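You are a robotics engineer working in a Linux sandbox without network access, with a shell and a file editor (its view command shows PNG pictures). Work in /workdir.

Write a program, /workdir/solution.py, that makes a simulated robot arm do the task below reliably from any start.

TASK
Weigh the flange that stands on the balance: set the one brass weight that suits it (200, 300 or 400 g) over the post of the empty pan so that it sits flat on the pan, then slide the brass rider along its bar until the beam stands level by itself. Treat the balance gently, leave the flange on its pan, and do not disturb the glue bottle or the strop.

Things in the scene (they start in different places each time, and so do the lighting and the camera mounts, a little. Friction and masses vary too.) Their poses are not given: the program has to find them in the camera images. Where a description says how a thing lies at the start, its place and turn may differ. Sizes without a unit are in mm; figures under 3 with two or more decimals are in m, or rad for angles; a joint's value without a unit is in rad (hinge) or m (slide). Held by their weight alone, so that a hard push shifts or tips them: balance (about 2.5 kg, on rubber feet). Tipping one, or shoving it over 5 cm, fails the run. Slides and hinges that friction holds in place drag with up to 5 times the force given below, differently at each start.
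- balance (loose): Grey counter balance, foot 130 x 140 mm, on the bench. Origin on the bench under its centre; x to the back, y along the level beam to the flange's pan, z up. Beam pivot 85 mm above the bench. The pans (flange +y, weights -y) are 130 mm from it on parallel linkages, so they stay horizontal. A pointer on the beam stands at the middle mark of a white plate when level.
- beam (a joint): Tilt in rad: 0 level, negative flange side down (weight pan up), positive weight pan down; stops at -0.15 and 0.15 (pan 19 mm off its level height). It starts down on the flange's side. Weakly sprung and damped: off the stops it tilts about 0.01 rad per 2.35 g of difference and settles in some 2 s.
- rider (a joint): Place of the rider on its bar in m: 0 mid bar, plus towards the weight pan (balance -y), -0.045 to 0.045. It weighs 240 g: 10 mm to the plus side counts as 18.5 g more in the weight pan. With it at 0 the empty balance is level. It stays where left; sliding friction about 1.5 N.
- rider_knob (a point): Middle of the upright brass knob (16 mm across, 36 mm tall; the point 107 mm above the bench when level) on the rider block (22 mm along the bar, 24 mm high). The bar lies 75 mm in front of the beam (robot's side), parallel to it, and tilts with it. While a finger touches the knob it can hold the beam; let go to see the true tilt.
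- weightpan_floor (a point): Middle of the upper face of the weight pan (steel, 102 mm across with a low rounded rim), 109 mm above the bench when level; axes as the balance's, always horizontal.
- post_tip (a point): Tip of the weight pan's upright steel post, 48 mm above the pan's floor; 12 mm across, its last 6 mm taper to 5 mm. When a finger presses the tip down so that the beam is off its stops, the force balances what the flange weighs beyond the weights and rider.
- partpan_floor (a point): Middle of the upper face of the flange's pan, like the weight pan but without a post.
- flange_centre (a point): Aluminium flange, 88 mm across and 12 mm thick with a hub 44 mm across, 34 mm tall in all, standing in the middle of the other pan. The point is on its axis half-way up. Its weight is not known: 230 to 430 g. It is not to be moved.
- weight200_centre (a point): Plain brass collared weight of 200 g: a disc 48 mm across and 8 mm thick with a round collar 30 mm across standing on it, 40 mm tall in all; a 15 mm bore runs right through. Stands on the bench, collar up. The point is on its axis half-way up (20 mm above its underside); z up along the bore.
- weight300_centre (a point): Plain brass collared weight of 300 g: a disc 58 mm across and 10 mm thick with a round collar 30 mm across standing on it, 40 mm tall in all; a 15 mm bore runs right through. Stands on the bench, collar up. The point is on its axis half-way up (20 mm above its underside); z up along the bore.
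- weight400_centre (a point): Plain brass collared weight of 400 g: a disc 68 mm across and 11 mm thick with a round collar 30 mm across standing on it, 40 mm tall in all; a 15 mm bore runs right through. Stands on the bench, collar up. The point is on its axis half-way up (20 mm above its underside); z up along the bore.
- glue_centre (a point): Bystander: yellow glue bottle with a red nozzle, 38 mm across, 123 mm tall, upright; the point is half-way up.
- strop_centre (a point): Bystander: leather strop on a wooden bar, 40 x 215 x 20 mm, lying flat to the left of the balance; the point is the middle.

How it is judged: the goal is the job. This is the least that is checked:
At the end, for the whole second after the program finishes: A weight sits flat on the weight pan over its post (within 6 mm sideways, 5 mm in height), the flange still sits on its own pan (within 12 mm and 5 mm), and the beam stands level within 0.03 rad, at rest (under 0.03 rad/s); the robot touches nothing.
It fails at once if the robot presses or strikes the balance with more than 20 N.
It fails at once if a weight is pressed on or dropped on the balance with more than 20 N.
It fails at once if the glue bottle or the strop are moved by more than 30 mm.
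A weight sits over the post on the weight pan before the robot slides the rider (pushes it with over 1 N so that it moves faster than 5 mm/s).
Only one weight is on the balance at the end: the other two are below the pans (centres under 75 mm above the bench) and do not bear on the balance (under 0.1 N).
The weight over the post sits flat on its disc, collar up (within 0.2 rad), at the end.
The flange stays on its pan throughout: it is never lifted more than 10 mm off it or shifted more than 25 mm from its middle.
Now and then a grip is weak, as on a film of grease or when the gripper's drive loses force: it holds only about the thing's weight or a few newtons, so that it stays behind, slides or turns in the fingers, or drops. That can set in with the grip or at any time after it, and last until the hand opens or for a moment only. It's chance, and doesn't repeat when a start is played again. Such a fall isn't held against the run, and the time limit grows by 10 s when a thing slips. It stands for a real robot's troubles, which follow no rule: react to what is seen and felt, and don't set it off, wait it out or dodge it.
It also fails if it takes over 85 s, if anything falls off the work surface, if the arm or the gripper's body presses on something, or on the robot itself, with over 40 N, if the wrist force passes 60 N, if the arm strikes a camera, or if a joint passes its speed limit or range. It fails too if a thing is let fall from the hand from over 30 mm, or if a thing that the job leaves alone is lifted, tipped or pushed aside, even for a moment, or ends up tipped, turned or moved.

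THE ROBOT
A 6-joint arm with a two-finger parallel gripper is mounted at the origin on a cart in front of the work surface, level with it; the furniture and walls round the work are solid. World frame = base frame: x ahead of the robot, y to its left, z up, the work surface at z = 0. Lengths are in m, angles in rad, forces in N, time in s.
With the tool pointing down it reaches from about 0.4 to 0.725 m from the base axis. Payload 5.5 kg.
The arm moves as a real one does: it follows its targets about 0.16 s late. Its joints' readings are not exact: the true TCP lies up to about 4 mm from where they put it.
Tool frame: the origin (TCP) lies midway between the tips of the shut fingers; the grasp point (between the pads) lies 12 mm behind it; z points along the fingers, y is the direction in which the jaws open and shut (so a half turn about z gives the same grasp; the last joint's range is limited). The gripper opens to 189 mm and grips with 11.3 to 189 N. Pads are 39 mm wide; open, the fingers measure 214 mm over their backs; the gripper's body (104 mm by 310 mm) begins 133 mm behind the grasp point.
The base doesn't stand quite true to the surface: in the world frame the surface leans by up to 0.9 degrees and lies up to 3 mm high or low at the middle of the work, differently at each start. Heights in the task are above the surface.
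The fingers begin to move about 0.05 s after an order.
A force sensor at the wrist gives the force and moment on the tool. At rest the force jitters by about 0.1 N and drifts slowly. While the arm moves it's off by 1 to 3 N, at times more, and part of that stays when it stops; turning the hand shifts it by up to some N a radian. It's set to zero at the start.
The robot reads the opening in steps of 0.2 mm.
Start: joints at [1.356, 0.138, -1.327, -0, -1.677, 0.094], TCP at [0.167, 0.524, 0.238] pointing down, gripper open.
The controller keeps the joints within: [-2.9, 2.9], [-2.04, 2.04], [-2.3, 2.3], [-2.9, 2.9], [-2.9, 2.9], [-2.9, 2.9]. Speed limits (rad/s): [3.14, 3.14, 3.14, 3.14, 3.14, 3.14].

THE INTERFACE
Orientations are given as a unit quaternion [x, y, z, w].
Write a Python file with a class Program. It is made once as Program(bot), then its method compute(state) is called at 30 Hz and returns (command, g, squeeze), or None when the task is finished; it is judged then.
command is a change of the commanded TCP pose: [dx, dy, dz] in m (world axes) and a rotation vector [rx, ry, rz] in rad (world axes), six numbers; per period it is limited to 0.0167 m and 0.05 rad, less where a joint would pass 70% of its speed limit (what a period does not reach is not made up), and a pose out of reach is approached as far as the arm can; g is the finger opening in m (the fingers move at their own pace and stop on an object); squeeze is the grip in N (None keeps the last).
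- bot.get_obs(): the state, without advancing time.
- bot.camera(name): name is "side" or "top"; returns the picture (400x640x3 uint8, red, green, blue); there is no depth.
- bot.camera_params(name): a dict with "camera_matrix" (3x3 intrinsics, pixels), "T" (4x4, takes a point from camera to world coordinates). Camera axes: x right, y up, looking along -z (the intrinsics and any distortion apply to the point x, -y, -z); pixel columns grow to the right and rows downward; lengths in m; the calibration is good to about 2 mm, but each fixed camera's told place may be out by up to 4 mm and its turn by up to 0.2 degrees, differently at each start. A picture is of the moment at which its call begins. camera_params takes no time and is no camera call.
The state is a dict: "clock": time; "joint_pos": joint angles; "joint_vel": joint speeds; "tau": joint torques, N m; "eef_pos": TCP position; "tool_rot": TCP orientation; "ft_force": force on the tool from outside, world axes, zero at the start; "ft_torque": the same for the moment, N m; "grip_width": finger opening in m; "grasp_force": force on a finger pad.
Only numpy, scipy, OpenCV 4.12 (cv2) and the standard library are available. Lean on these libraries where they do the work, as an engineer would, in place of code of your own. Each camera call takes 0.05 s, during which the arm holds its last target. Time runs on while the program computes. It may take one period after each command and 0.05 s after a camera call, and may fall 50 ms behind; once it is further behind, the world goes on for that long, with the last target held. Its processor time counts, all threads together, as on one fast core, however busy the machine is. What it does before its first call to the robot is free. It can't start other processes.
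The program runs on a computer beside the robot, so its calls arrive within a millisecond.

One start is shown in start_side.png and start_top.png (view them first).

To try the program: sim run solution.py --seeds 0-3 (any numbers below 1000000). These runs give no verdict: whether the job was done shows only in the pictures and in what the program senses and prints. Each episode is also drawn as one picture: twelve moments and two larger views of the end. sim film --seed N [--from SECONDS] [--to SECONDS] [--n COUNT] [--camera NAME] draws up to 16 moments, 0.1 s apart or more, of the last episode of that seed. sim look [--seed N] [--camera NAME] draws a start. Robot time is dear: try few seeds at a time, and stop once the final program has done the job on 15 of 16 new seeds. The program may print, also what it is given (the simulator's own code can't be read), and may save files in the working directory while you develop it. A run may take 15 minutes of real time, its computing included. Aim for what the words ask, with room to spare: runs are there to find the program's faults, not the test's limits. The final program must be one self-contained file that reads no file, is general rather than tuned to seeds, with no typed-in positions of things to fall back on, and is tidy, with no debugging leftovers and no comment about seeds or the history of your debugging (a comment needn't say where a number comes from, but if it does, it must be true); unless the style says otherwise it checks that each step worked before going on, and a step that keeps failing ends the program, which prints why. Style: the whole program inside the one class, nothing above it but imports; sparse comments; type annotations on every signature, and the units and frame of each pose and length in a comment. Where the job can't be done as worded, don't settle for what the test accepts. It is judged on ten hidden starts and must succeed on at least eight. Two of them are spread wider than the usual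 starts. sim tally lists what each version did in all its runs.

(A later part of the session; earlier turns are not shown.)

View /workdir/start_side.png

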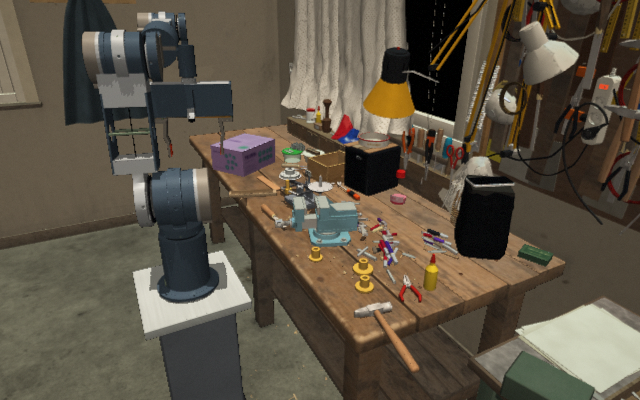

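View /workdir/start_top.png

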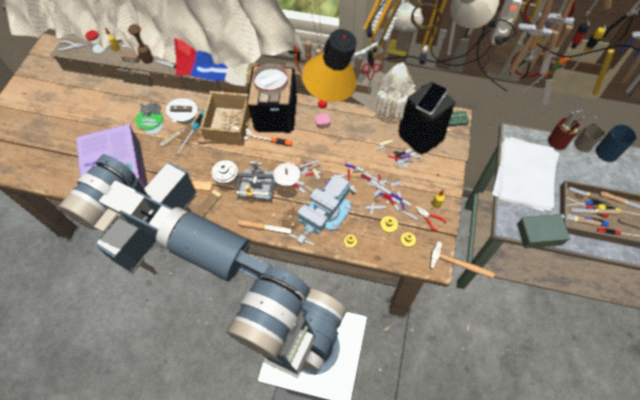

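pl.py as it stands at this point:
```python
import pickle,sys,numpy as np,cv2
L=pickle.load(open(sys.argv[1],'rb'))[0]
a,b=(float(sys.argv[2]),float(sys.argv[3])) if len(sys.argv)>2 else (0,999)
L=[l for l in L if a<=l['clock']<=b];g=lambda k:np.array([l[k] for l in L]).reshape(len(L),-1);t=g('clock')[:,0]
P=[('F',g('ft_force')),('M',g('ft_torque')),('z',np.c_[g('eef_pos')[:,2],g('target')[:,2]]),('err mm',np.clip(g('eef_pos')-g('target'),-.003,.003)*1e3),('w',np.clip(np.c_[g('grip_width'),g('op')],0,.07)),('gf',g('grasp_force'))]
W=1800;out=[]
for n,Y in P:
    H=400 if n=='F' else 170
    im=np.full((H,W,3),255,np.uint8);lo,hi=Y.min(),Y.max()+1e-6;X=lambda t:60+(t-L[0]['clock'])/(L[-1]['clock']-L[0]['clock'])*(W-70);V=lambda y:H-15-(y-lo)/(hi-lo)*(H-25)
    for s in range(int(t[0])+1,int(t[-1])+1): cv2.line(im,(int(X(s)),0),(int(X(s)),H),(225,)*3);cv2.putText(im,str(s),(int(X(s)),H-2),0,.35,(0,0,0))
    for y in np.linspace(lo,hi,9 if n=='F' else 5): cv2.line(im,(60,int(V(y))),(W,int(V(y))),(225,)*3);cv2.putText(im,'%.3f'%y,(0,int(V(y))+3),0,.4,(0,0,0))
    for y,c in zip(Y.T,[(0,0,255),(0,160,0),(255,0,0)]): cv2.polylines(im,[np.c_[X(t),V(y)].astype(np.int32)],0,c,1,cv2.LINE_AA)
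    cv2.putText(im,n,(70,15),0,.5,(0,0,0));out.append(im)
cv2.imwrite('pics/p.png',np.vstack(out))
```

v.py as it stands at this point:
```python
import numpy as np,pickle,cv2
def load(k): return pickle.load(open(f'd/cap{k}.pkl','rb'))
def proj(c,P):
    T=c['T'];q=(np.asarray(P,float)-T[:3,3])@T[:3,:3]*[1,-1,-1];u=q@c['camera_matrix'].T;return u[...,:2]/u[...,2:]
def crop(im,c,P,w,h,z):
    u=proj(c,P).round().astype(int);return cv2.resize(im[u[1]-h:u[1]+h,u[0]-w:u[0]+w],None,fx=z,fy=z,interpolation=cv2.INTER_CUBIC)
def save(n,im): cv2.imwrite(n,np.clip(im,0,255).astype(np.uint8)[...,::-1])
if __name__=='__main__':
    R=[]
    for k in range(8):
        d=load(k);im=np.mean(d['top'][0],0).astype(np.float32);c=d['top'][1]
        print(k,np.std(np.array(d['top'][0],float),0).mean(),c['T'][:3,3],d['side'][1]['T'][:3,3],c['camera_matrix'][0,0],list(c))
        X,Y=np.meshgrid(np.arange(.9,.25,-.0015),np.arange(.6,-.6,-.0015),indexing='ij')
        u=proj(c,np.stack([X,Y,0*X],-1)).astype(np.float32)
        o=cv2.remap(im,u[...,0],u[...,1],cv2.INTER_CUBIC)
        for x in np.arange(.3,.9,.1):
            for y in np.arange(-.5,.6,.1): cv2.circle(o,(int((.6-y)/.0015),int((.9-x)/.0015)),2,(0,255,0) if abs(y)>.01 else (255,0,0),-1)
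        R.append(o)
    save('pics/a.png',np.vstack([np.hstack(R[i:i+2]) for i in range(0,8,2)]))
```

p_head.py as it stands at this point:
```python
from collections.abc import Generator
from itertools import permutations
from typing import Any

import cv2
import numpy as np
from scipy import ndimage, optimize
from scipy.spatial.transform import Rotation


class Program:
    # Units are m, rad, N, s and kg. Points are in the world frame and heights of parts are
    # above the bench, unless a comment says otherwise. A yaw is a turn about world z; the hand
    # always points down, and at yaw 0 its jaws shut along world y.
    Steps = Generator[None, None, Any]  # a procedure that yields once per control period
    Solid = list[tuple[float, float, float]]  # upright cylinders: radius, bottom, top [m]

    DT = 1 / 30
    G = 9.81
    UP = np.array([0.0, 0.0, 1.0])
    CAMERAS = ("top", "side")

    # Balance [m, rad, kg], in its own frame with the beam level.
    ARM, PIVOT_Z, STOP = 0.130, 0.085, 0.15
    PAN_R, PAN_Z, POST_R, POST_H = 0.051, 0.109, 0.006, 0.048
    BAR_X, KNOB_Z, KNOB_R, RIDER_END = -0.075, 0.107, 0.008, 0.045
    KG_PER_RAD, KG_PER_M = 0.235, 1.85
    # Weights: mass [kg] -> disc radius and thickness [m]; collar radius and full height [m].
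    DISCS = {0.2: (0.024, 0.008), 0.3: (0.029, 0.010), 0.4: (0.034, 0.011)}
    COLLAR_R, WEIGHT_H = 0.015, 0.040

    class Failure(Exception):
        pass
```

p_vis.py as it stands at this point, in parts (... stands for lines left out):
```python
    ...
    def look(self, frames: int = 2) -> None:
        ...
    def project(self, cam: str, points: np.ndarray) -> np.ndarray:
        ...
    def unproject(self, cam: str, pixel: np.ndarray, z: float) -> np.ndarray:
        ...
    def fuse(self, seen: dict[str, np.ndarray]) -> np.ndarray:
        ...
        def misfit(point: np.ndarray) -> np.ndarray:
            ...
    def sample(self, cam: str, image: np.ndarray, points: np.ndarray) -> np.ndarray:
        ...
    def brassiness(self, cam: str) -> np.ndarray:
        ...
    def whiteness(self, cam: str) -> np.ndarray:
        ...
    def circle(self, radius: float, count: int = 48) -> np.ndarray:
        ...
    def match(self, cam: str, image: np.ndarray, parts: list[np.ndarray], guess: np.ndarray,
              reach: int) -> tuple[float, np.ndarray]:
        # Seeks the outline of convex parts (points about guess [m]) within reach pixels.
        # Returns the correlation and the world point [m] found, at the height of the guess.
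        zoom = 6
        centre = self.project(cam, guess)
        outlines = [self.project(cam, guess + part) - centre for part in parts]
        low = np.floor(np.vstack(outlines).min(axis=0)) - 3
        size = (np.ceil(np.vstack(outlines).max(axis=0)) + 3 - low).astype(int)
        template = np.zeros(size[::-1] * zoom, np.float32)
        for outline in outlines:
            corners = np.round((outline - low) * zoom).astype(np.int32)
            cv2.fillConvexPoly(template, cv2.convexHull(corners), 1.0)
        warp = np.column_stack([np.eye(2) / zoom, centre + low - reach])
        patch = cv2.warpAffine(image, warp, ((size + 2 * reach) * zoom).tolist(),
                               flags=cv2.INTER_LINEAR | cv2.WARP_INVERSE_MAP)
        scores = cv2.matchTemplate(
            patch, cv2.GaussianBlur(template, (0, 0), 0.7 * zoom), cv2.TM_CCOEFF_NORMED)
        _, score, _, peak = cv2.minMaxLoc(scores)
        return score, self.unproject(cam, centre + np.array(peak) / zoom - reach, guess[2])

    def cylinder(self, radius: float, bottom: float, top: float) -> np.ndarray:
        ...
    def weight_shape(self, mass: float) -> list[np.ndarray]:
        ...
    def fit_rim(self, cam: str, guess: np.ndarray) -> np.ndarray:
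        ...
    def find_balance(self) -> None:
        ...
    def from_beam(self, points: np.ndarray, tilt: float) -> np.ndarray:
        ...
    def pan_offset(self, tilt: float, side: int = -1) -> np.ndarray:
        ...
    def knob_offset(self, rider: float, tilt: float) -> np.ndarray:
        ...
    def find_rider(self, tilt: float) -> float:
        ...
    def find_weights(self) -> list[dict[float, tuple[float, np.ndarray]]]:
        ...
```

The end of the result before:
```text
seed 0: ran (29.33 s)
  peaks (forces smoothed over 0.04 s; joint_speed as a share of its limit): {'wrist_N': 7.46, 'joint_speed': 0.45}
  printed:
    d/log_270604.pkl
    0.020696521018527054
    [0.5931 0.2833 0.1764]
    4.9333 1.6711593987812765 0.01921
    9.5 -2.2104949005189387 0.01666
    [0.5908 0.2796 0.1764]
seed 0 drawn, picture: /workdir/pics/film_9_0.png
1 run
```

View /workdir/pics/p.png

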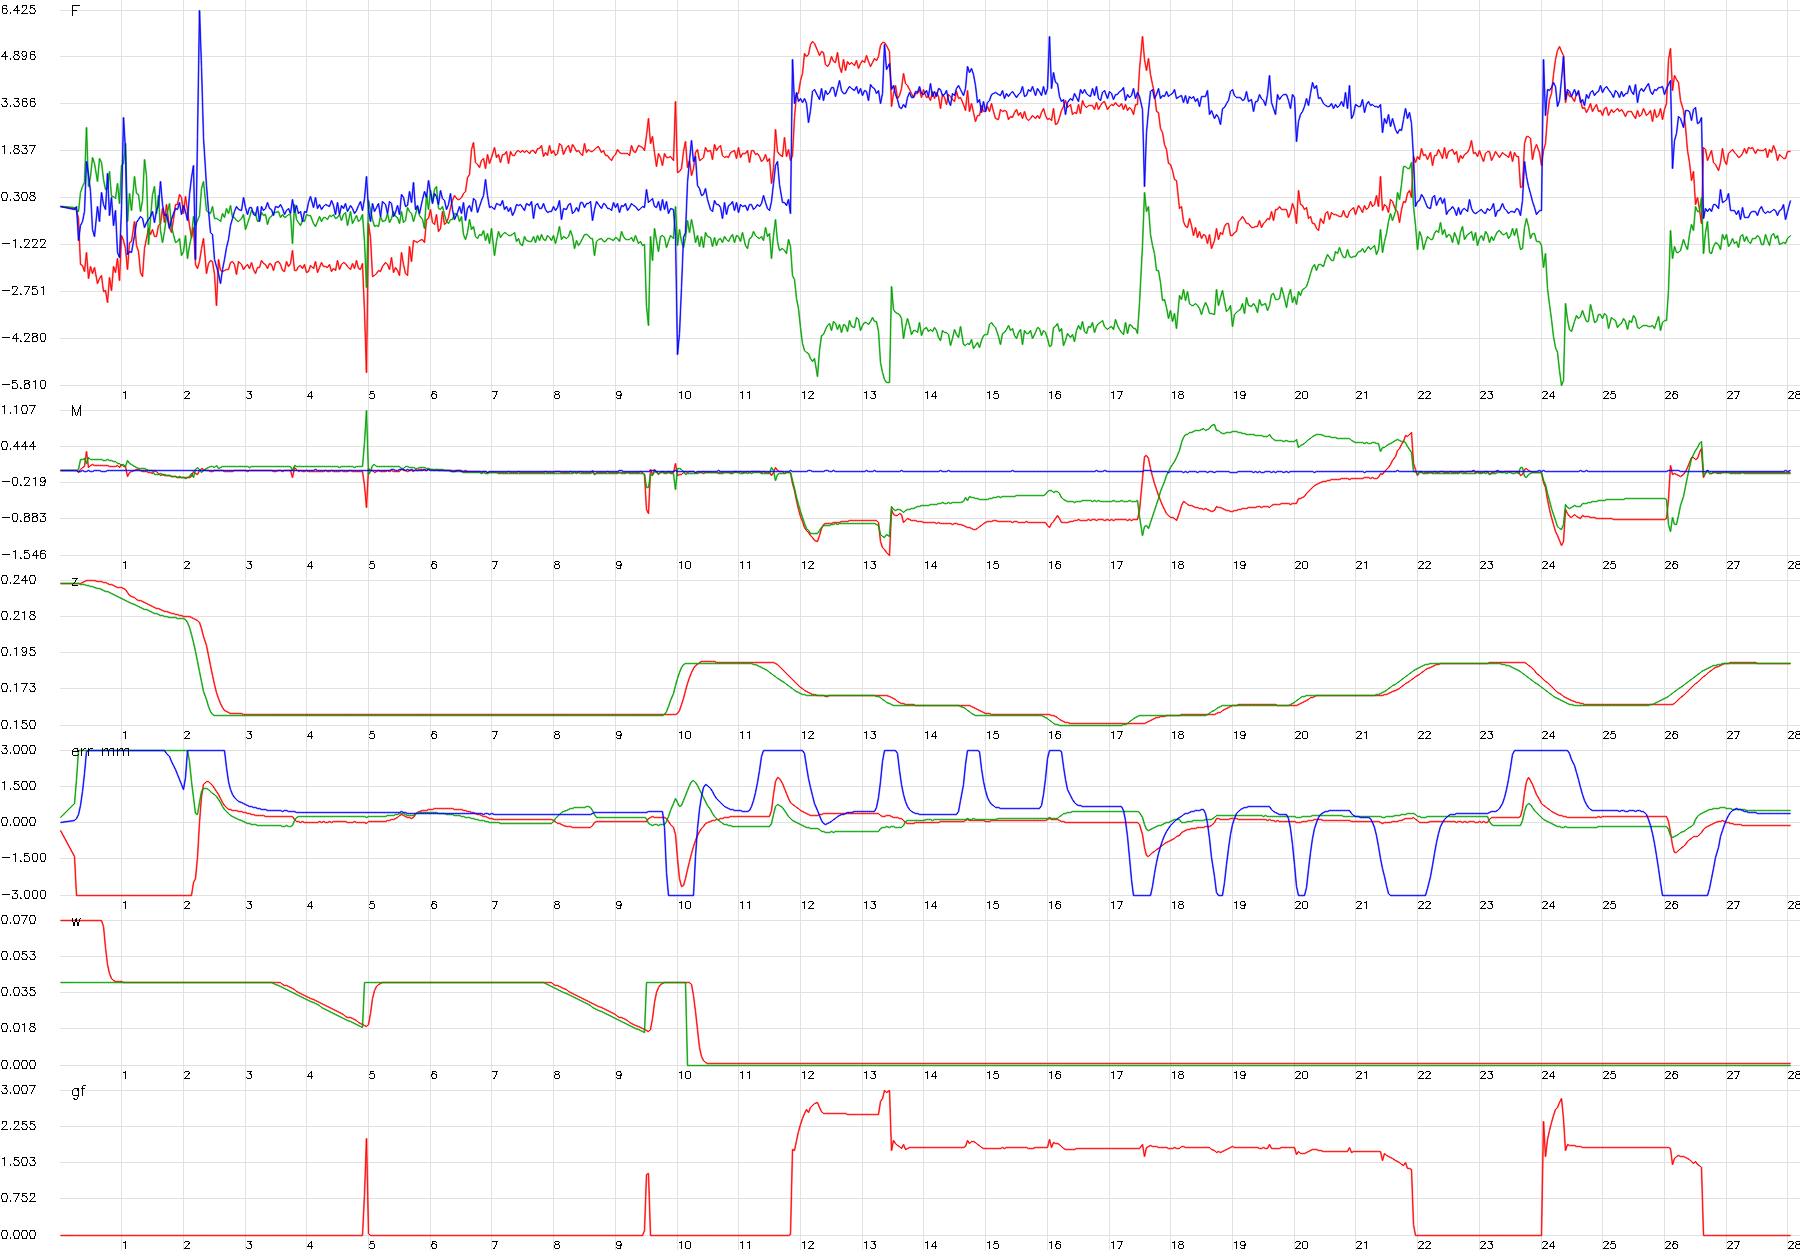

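```bash
cd /workdir; python3 - <<'E'
import pickle,numpy as np
L=pickle.load(open('d/log_270604.pkl','rb'))[0]
for a in (10.6,12.5,13.9,15.2,16.5,18.0,19.2,20.5,22.6,25,27.3):
    S=[l for l in L if a<=l['clock']<a+.6];print(a,np.mean([l['eef_pos'][2] for l in S]).round(4),np.mean([l['ft_force'] for l in S],0).round(2),np.std([l['ft_force'][2] for l in S]).round(2),np.std([l['ft_torque'] for l in S],0).round(4),round(2*S[-1]['grasp_force'],3))
print([ (l['clock'],l['eef_pos'][2].round(4)) for l,m in zip(L[1:],L) if (l['grasp_force']>0)!=(m['grasp_force']>0)])
s=open('p_head.py').read()
s=s.replace('''    class Failure''','''    SOFT, FIRM = 11.3, 60.0  # grip [N]
    GRASP_Z = 0.022  # fingertips above the underside of a weight [m]
    TRAVEL_Z = 0.230  # TCP height [m] at which a carried weight clears the vice and the post
    WRIST_LEVER = 0.33  # force sensor to TCP [m]

    class Failure''')
open('p_head.py','w').write(s)
E
cat > p_tilt.py <<'E'
    def track(self, cam: str, points: np.ndarray, shifts: np.ndarray) -> np.ndarray:
        # Correlation of what the first picture shows at world points [m] with what the latest
        # shows at those points moved by each of the shifts [m].
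        before = self.sample(cam, cv2.GaussianBlur(self.reference[cam], (0, 0), 0.7), points)
        now = self.sample(cam, cv2.GaussianBlur(self.whiteness(cam), (0, 0), 0.7), points + shifts[:, None])
        return 1 - distance.cdist(now, before[None], "correlation")[:, 0]

    def find_tilt(self) -> float:
        # Tilt of the beam [rad], from how far the flange and the weight pan's rim have moved
        # since they were seen against the stop. The fit allows for the foot having crept.
        rim = np.vstack([self.circle(r) for r in (0.045, 0.048, 0.051, 0.054, 0.057)])
        flange = np.vstack([self.circle(r) + 0.008 * self.UP for r in np.arange(0.02, 0.057, 0.004)]
                           + [self.circle(r, 24) + 0.034 * self.UP for r in np.arange(0.004, 0.027, 0.004)])

        def likeness(tilts: np.ndarray, creep: np.ndarray) -> np.ndarray:
            scores = []
            for side, points in ((-1, rim), (1, flange)):
                start = self.pan_offset(-self.STOP, side)
                shifts = np.array([self.pan_offset(tilt, side) for tilt in tilts]) - start + creep
                scores += [self.track(cam, self.seen_origin[cam] + start + points, shifts)
                           for cam in self.CAMERAS]
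            return np.array(scores)

        def cost(x: np.ndarray) -> float:
            return -likeness(x[:1], np.append(x[1:] * self.ARM, 0)).mean()

        tilts = np.linspace(-0.17, 0.17, 69)
        scores = likeness(tilts, np.zeros(3))
        start = np.array([tilts[scores.mean(axis=0).argmax()], 0, 0])
        fit = optimize.minimize(cost, start, method="Nelder-Mead", options={
            "initial_simplex": start + 0.01 * np.eye(4, 3), "xatol": 0.001, "fatol": 0.001})
        print('DBG tilt', fit.x, fit.fun, tilts[scores.argmax(1)], scores.max(1))
        if -fit.fun < 0.5:
            raise self.Failure("the pans cannot be made out")
        return float(fit.x[0])

E
sed -i 's/^from scipy.spatial.transform/from scipy.spatial import distance\n&/; /permutations/d; /Solid =/d' p_head.py
cat > p_task.py <<'E'
    def travel(self, goal: np.ndarray, yaw: float) -> Steps:
        # Up to the travel height, then across to above goal [m] at yaw [rad].
        if self.target[2] < self.TRAVEL_Z - 0.001:
            yield from self.move(np.append(self.target[:2], self.TRAVEL_Z))
        yield from self.move(np.append(goal[:2], self.TRAVEL_Z), yaw)

    def jaw_axis(self) -> np.ndarray:
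        return np.array([-np.sin(self.yaw), np.cos(self.yaw), 0.0])

    def side_force(self, tare: np.ndarray) -> np.ndarray:
        # Horizontal force at the fingertips [N], from the wrist moment less its tare [N m].
        return np.cross(self.UP, self.state["ft_torque"] - tare) / self.WRIST_LEVER

    def touching(self) -> bool:
        return self.state["grasp_force"] > 0.15

    def holding(self) -> bool:
        return abs(self.state["grip_width"] - 2 * self.COLLAR_R) < 0.004

    # ---- The job ----

    def feel_post(self) -> Steps:
        # Corrects the origin sideways by closing the jaws until one meets the post, from two
        # directions. These yaws keep the long gripper body away from the lamp.
        around = self.origin + self.pan_offset(-self.STOP) + (self.POST_H - 0.022) * self.UP
        yaws, wide = (-1.1, 0.0), 0.044
        self.opening = wide
        yield from self.travel(around, yaws[0])
        axes, places = [], []
        for yaw in yaws:
            yield from self.move(around, yaw)
            yield from self.wait(0.3)
            tare = yield from self.average("ft_torque", 0.15)
            if self.touching():
                raise self.Failure("a finger met the balance beside the post")
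            while not self.touching():
                if self.opening < 0.004:
                    raise self.Failure("the post is not between the fingers")
                tare = 0.7 * tare + 0.3 * self.state["ft_torque"]
                self.opening -= 0.0006
                yield
            axis = self.jaw_axis()
            gap = self.state["grip_width"] / 2 - self.POST_R
            print('DBG touch', self.state['clock'], gap, self.side_force(tare) @ axis)
            axes.append(axis[:2])
            places.append(self.state["eef_pos"] @ axis + gap * np.sign(self.side_force(tare) @ axis))
            self.opening = wide
            yield from self.wait(0.1)
        print('DBG post', np.linalg.solve(axes, places) - around[:2])
        self.origin[:2] += np.linalg.solve(axes, places) - around[:2]

    def weigh(self) -> Steps:
        # Presses the post down to level, correcting the origin's height on the way.
        # Returns the mass [kg] that the weight pan lacks.
        tip = self.origin + self.pan_offset(-self.STOP) + self.POST_H * self.UP
        yield from self.move(tip + 0.016 * self.UP)
        yield from self.wait(0.1)
        self.opening, self.squeeze = 0.0, self.FIRM
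        yield from self.wait(0.4)
        before = yield from self.average("ft_force", 0.5)
        while not (self.touching() or self.state["ft_force"][2] - before[2] > 2.5):
            if self.target[2] < tip[2] - 0.02:
                raise self.Failure("the tip of the post was not felt")
            self.target = self.target - 0.018 * self.DT * self.UP
            yield
        self.origin[2] += self.state["eef_pos"][2] - tip[2]
        yield from self.move(self.origin + self.pan_offset(0) + self.POST_H * self.UP, speed=0.035)
        yield from self.wait(0.5)
        pressed = yield from self.average("ft_force", 0.8)
        gf = self.state['grasp_force']  # DBG
        yield from self.move(self.target + 0.026 * self.UP, speed=0.04)
        yield from self.wait(0.35)
        after = yield from self.average("ft_force", 0.5)
        print('DBG weigh', self.state['clock'], self.origin, before, pressed, after, 2 * gf)
        return float(pressed[2] - (before[2] + after[2]) / 2) / self.G

    def locate_weight(self, mass: float) -> np.ndarray:
        # Middle of the underside [m] of that weight, upright on the bench.
        best, place = 0.87, None
        for fits in self.find_weights():
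            if fits[mass][0] >= max(best, *(score for score, _ in fits.values())):
                best, place = fits[mass]
        if place is None:
            raise self.Failure(f"the {mass * 1000:.0f} g weight is not seen upright on the bench")
        return place

    def close_on_collar(self) -> Steps:
        self.squeeze = self.SOFT
        while self.opening > 2 * self.COLLAR_R - 0.01:
            self.opening -= 0.002
            yield
        yield from self.wait(0.15)

    def pick(self, place: np.ndarray) -> Steps:
        # Lifts the weight standing at place [m]; returns whether it came along.
        # A first pinch at right angles centres the collar across the pads.
        grasp = place + self.GRASP_Z * self.UP
        wide = 0.064
        self.opening = wide
        yield from self.travel(grasp, np.pi / 2)
        yield from self.move(grasp, speed=0.3)
        yield from self.wait(0.1)
        yield from self.close_on_collar()
        print('DBG pinch', self.state['clock'], self.state['grip_width'], self.state['grasp_force'])
        self.opening = wide
        yield from self.wait(0.15)
        yield from self.move(grasp, 0.0)
        yield from self.close_on_collar()
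        self.opening, self.squeeze = 0.0, self.FIRM
        yield from self.wait(0.2)
        print('DBG grip', self.state['clock'], self.state['grip_width'], self.state['grasp_force'])
        for _ in self.move(np.append(grasp[:2], self.TRAVEL_Z), speed=0.25):
            yield
        return self.holding()

    def place(self, tilt: float) -> Steps:
        # Threads the held weight over the post and lets go with the beam near the tilt [rad]
        # at which it will rest. Returns whether the weight was still in the hand by then.
        floor = self.origin + self.pan_offset(-self.STOP)
        tip_z = floor[2] + self.POST_H
        yield from self.travel(floor, 0.0)
        yield from self.wait(0.35)
        tare = yield from self.average("ft_torque", 0.1)
        free = yield from self.average("ft_force", 0.2)
        self.look(1)  # DBG
        loaded = []
        while len(loaded) < 4:
            if not self.holding():
                return False
            if self.target[2] < floor[2]:
                break
            force = self.side_force(tare)
            give = force * max(0.0, 1 - 0.4 / (np.linalg.norm(force) + 1e-9))
            self.target = self.target + (np.clip(0.0015 * give, -0.005, 0.005) - 0.028 * self.UP) * self.DT
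            yield
            loaded = loaded + [self.state["eef_pos"][2]] if self.state["ft_force"][2] - free[2] > 1.0 else []
        hang = loaded[0] - floor[2]
        print('DBG seat', self.state['clock'], hang, self.target - floor, self.side_force(tare))
        if loaded[0] > tip_z - 0.003:
            raise self.Failure("jam")
        seat = np.append(self.target[:2], loaded[0])
        yield from self.move(seat + self.pan_offset(np.clip(tilt, -0.11, 0.09)) - self.pan_offset(-self.STOP), speed=0.04)
        yield from self.wait(0.25)
        self.opening, self.squeeze = 0.056, self.SOFT
        yield from self.wait(0.3)
        return True

    def observe(self) -> Steps:
        # Stands clear of both cameras and returns the settled tilt [rad].
        yield from self.travel(*self.home)
        tilt = np.inf
        for _ in range(6):
            yield from self.wait(0.15)
            self.look()
            last, tilt = tilt, self.find_tilt()
            if abs(tilt - last) < 0.004:
                break
        return tilt

    def slide_rider(self, rider: float, goal: float, tilt: float) -> Steps:
        # Pushes the rider from one place on its bar [m] to another with the inside of one pad,
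        # low on the knob, where the push has little leverage on the beam.
        way = np.sign(goal - rider)
        self.opening = 0.034
        start = self.origin + self.knob_offset(rider, tilt) - 0.010 * self.UP
        yield from self.travel(start, self.heading)
        yield from self.move(start + 0.035 * self.UP)
        yield from self.move(start, speed=0.07)
        yield from self.wait(0.2)
        tare = yield from self.average("ft_torque", 0.1)
        slack = self.opening / 2 - self.KNOB_R + 0.001
        end = self.origin + self.knob_offset(goal + way * slack, 0) - 0.010 * self.UP
        for _ in self.move(end, speed=0.035):
            yield
            if np.linalg.norm(self.side_force(tare)) > 13:
                self.target = np.array(self.state["eef_pos"])
                break
        yield from self.wait(0.2)
        print('DBG push', self.state['clock'], rider, goal, self.side_force(tare))
        yield from self.move(self.target + way * slack * self.jaw_axis(), speed=0.05)

    def run(self) -> Steps:
        self.look(3)
        self.reference = {cam: self.whiteness(cam) for cam in self.CAMERAS}
        self.find_balance()
        rider = self.find_rider(-self.STOP)
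        yield from self.feel_post()
        lack = yield from self.weigh()
        flange = lack + rider * self.KG_PER_M
        mass = float(np.clip(round(flange, 1), 0.2, 0.4))
        print('DBG flange', flange, rider, mass)
        if not (yield from self.pick(self.locate_weight(mass))):
            raise self.Failure('pick')
        if not (yield from self.place((mass - lack) / self.KG_PER_RAD)):
            yield from self.observe()
            raise self.Failure('place')
        for attempt in range(5):
            tilt = yield from self.observe()
            print('DBG obs', self.state['clock'], tilt, rider, self.find_rider(tilt), self.dbg, 'flange', mass + rider * self.KG_PER_M - tilt * self.KG_PER_RAD)
            if abs(tilt) < 0.012:
                return
            goal = rider - tilt * self.KG_PER_RAD / self.KG_PER_M
            if abs(tilt) > 0.135 and attempt == 0:
                goal = (flange - mass) / self.KG_PER_M
            goal = float(np.clip(goal, -0.042, 0.042))
            yield from self.slide_rider(rider, goal, tilt)
            rider = goal
E
cat p_head.py p_mot.py p_vis.py p_tilt.py p_task.py dev.py > x.py; sim run x.py --seeds 0-1; python3 pl.py d/log_270604.pkl 12 70
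```

View /workdir/pics/p.png

```text
10.6 0.1891 [ 1.76 -1.07  0.01] 0.15 [0.0045 0.0038 0.0037] 0.0
12.5 0.1688 [ 4.71 -3.86  3.82] 0.12 [0.0157 0.0083 0.0032] 5.009
13.9 0.1628 [ 3.6  -4.1   3.71] 0.16 [0.0152 0.0226 0.0035] 3.643
15.2 0.157 [ 3.   -4.13  3.71] 0.11 [0.0047 0.0081 0.0032] 3.608
16.5 0.1511 [ 3.3  -3.91  3.68] 0.13 [0.0047 0.0039 0.0033] 3.58
18.0 0.1568 [-0.26 -3.23  3.57] 0.12 [0.1012 0.2404 0.0026] 3.627
19.2 0.163 [-0.43 -3.15  3.5 ] 0.27 [0.0237 0.0426 0.0031] 3.607
20.5 0.1689 [-0.2  -1.57  3.32] 0.23 [0.0143 0.0371 0.003 ] 3.471
22.6 0.1888 [ 1.72 -0.96 -0.11] 0.11 [0.0101 0.0067 0.0031] 0.0
25 0.1629 [ 3.1  -3.73  3.74] 0.14 [0.0072 0.0107 0.0025] 3.641
27.3 0.1888 [ 1.81 -1.07 -0.18] 0.1 [0.0037 0.0037 0.0032] 0.0
[(4.9333, np.float64(0.1568)), (5.0333, np.float64(0.1568)), (9.4667, np.float64(0.1568)), (9.5667, np.float64(0.1569)), (11.8333, np.float64(0.1797)), (21.9667, np.float64(0.1803)), (24.0333, np.float64(0.1788)), (26.6333, np.float64(0.1803))]
seed 0: ran (24.67 s)
  peaks (forces smoothed over 0.04 s; joint_speed as a share of its limit): {'wrist_N': 6.25, 'joint_speed': 0.66}
  printed:
    d/log_270604.pkl
    DBG touch 5.3 0.0038600000000000006 -0.4090804235883673
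    DBG touch 8.5 0.0035200000000000006 -3.070733398449636
    DBG post [-0.0024 -0.0035]
    DBG weigh 14.8 [0.5737 0.4072 0.0031] [ 2.0806 -2.2731 -0.1124] [ 3.2427 -2.8748  3.6955] [ 2.0735 -2.2143 -0.0332] 3.685406979529944
    DBG flange 0.4224151090850803 0.020696521018527054 0.4
    DBG pinch 19.1 0.029580000000000002 10.961659339983022
    DBG grip 22.0333 0.028730000000000002 10.201877770596184
    giving up: pick
seed 1: ran (61.08 s, 3.32 s of it while the program computed)
  peaks (forces smoothed over 0.04 s; joint_speed as a share of its limit): {'wrist_N': 7.08, 'joint_speed': 0.65}
  printed:
    d/log_247614.pkl
    DBG touch 5.3667 0.0032650000000000005 -2.650313883829961
    DBG touch 8.3 0.005900000000000001 -3.393050427734163
    DBG post [-0.0004 -0.0062]
    DBG weigh 14.8667 [ 0.5282  0.3936 -0.0013] [-1.9747  0.048  -0.0447] [-2.8256 -2.0021  3.7864] [-2.0936  0.1326 -0.0597] 4.205542808649625
    DBG flange 0.4301543424735148 0.02100423926943732 0.4
    DBG pinch 19.4667 0.030090000000000002 11.315528774666745
    DBG grip 22.4 0.029240000000000002 59.998369160166476
    DBG seat 29.7333 0.02153674319499027 [-0.     -0.      0.0133] [-0.1289 -0.9103  0.    ]
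    DBG tilt [ 0.1035  0.0017 -0.0032] -0.8525780819616808 [0.105 0.105 0.1   0.1  ] [0.9504 0.5399 0.9921 0.9221]
    DBG tilt [ 0.1033  0.0018 -0.0034] -0.8529012372400948 [0.105 0.105 0.1   0.1  ] [0.9505 0.5405 0.9922 0.9225]
    DBG obs 34.2417 0.10326655209860175 0.02100423926943732 0.022997819169430955 (0.792388379573822, np.float64(0.0034692967260219016)) flange 0.41459020290528764
    DBG push 39.5833 0.02100423926943732 0.007886596165020342 [ 1.7921 -2.8601  0.    ]
    DBG tilt [-0.0246  0.0008 -0.    ] -0.8732826033158863 [-0.03  -0.02  -0.025 -0.025] [0.9772 0.5802 0.9933 0.9461]
    DBG tilt [-0.0246  0.0008 -0.    ] -0.8739392433741338 [-0.03  -0.02  -0.025 -0.025] [0.9778 0.5816 0.9932 0.9468]
    DBG obs 42.9917 -0.024646269841836883 0.007886596165020342 0.006007695814371766 (0.7996215224266052, np.float64(0.0035739579630168373)) flange 0.4203820763181193
    DBG push 47.675 0.007886596165020342 0.011017338550334757 [ 0.0325  2.0458 -0.    ]
    DBG tilt [-0.0124  0.002   0.0006] -0.8680396435880704 [-0.015 -0.01  -0.015 -0.01 ] [0.9727 0.5511 0.9919 0.9546]
    DBG tilt [-0.0122  0.0019  0.0006] -0.8681814514874957 [-0.015 -0.01  -0.015 -0.01 ] [0.9728 0.5514 0.9918 0.955 ]
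    DBG obs 51.0833 -0.012176471684570762 0.011017338550334757 0.008064592355993487 (0.7921000719070435, np.float64(0.0035909664942639944)) flange 0.4232435471639934
    DBG push 55.675 0.011017338550334757 0.012564079548104557 [ 0.1141  2.3732 -0.    ]
    DBG tilt [ 0.0001  0.0025 -0.0015] -0.8637623923496319 [-0.01   0.01  -0.005  0.   ] [0.9669 0.5468 0.9879 0.9599]
    DBG tilt [ 0.0006  0.0031 -0.0013] -0.8635854123083407 [-0.01   0.01  -0.005  0.   ] [0.9664 0.5474 0.9882 0.959 ]
    DBG obs 59.0583 0.0006067303919908325 0.012564079548104557 0.010395212589816422 (0.8000655174255371, np.float64(0.0029869106575504357)) flange 0.42310096552187565
seed 0 drawn, picture: /workdir/pics/film_11_0.png
seed 1 drawn, picture: /workdir/pics/film_11_1.png
2 run
```

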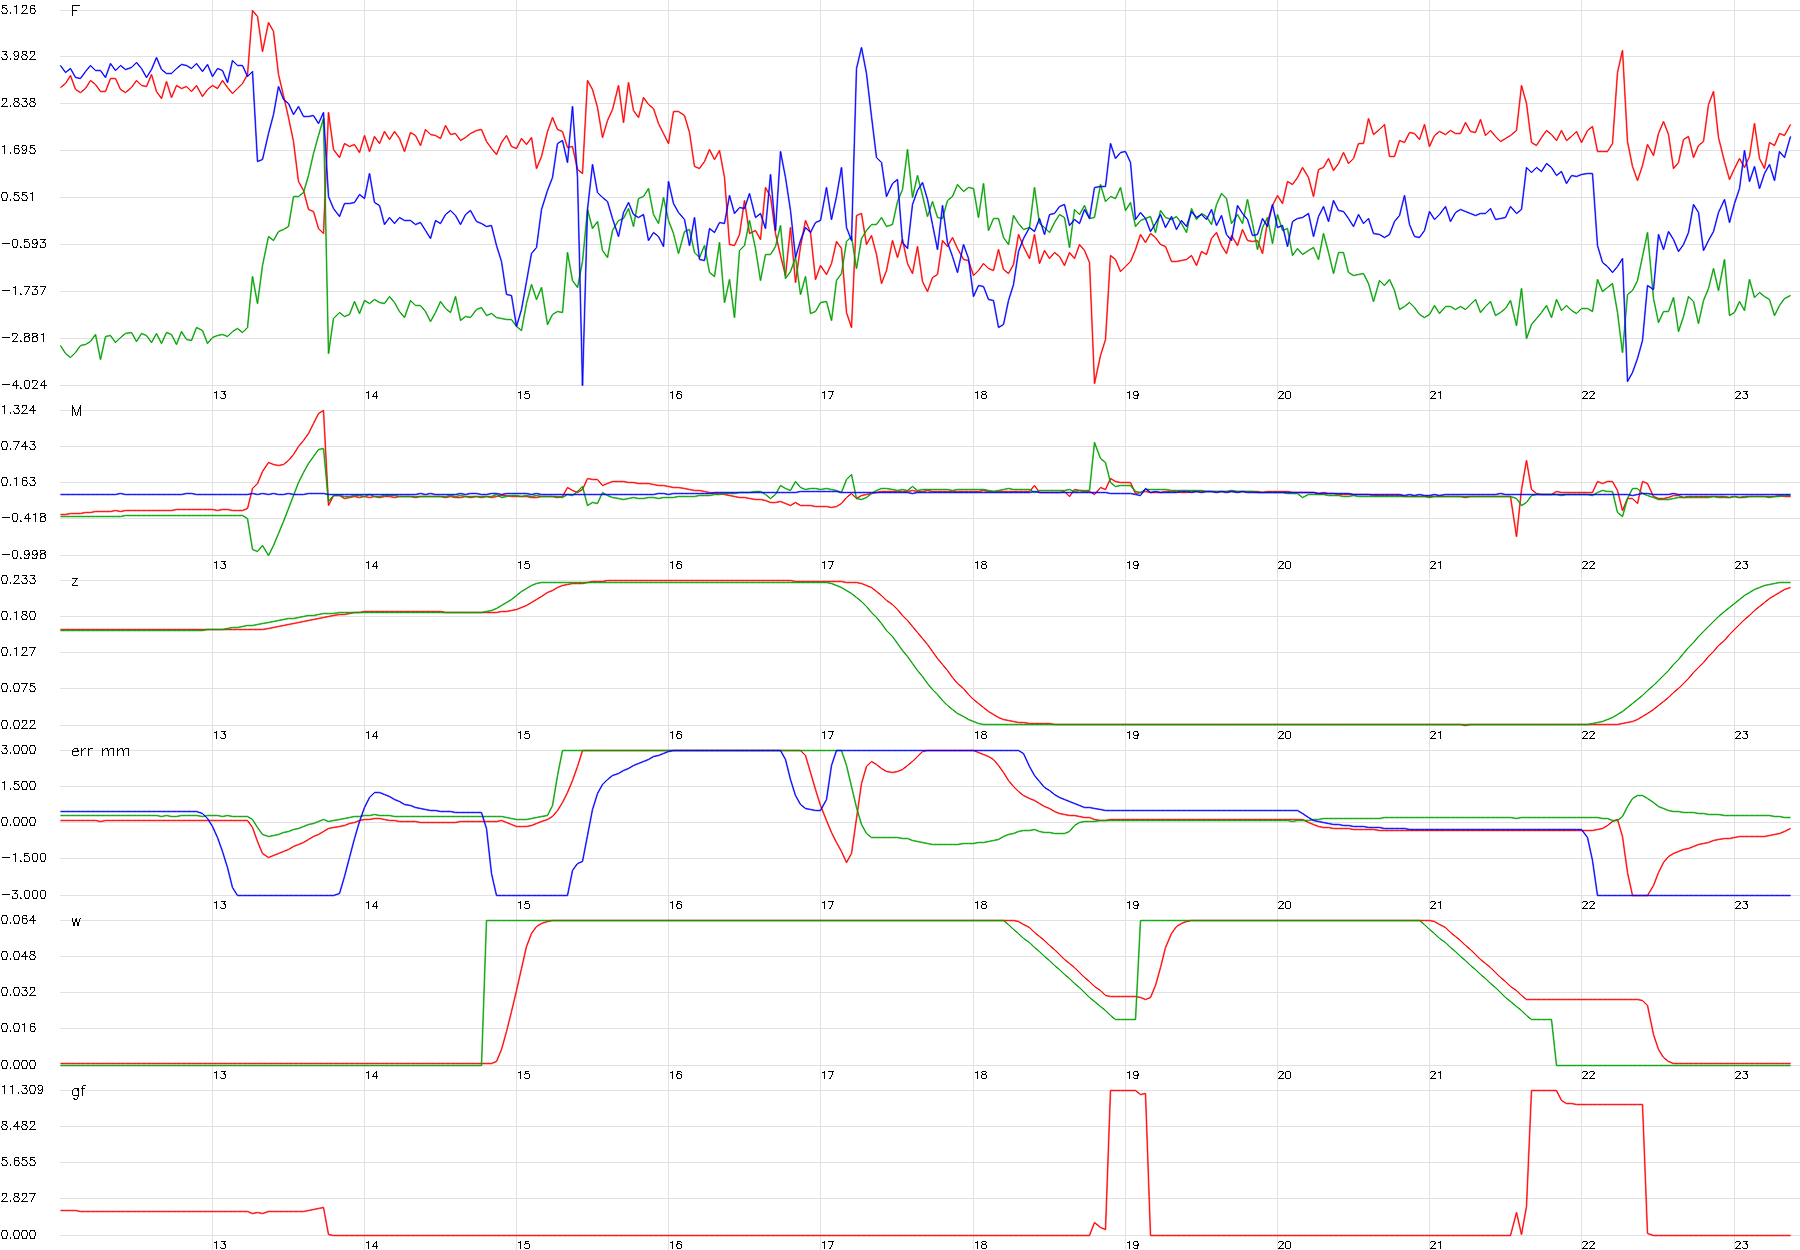

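View /workdir/pics/film_11_1.png

```bash
cd /workdir; python3 pl.py d/log_247614.pkl 22 50; cat > v5.py <<'E'
from v import *
import sys
L,I,C=pickle.load(open(sys.argv[1],'rb'));print([i[0] for i in I])
ks=list(map(int,sys.argv[2:]))
save('pics/a.png',np.vstack([np.hstack([crop(I[k][1][n],C[n],[.55,.37,.12],48,36,5) for k in ks]) for n in C]))
E
python3 v5.py d/log_247614.pkl 0 1 2 -1
```

View /workdir/pics/a.png

View /workdir/pics/p.png

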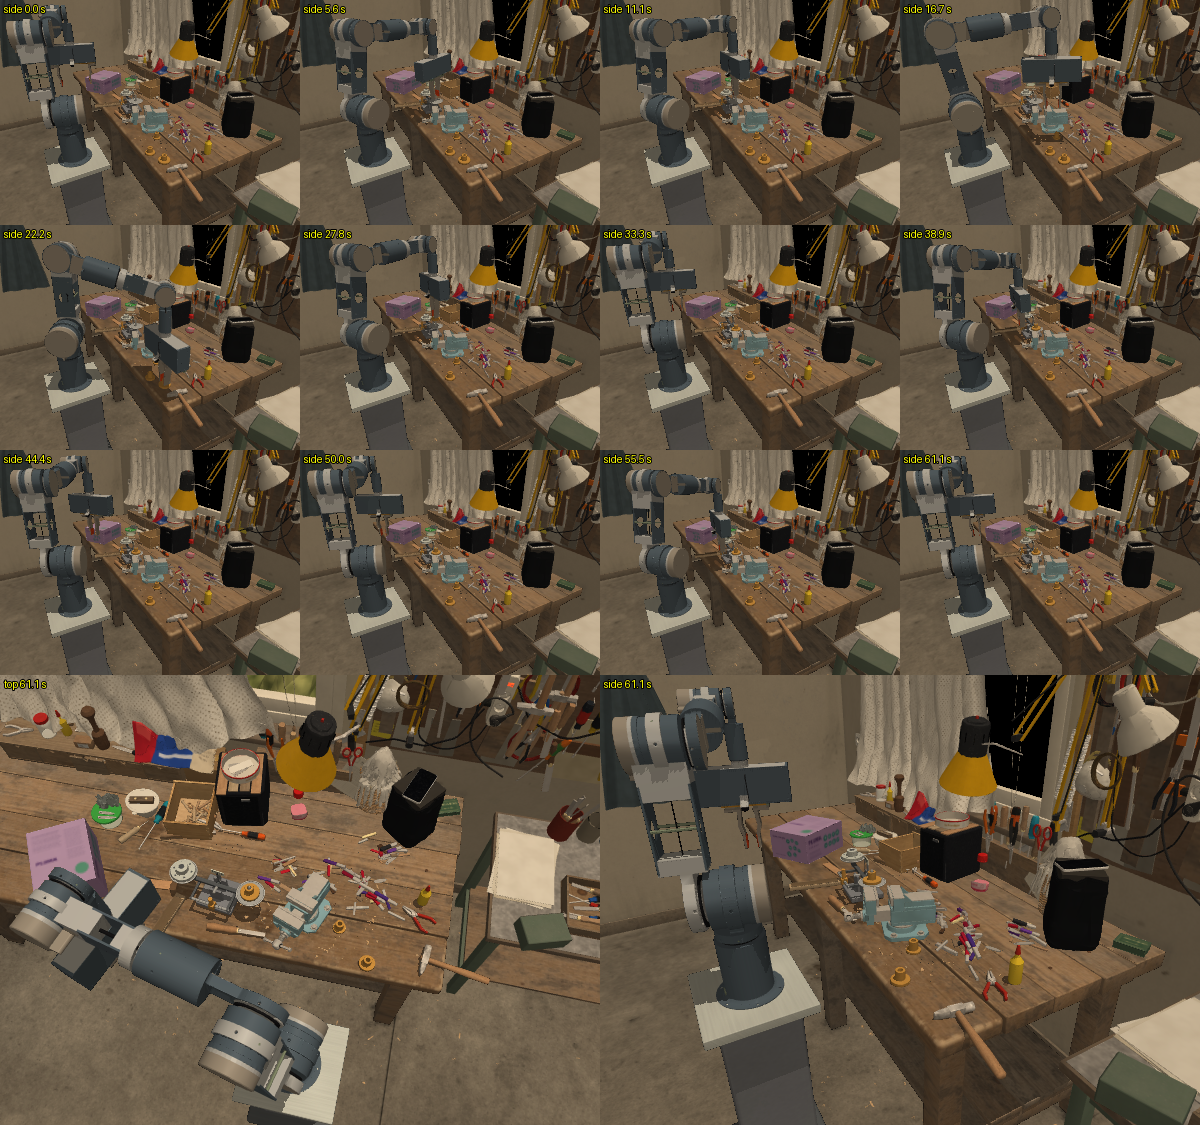

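```text
[0.0, 26.4333, 33.3667, 34.2417, 42.3167, 42.9917, 50.4083, 51.0833, 58.4083, 59.0583]
```

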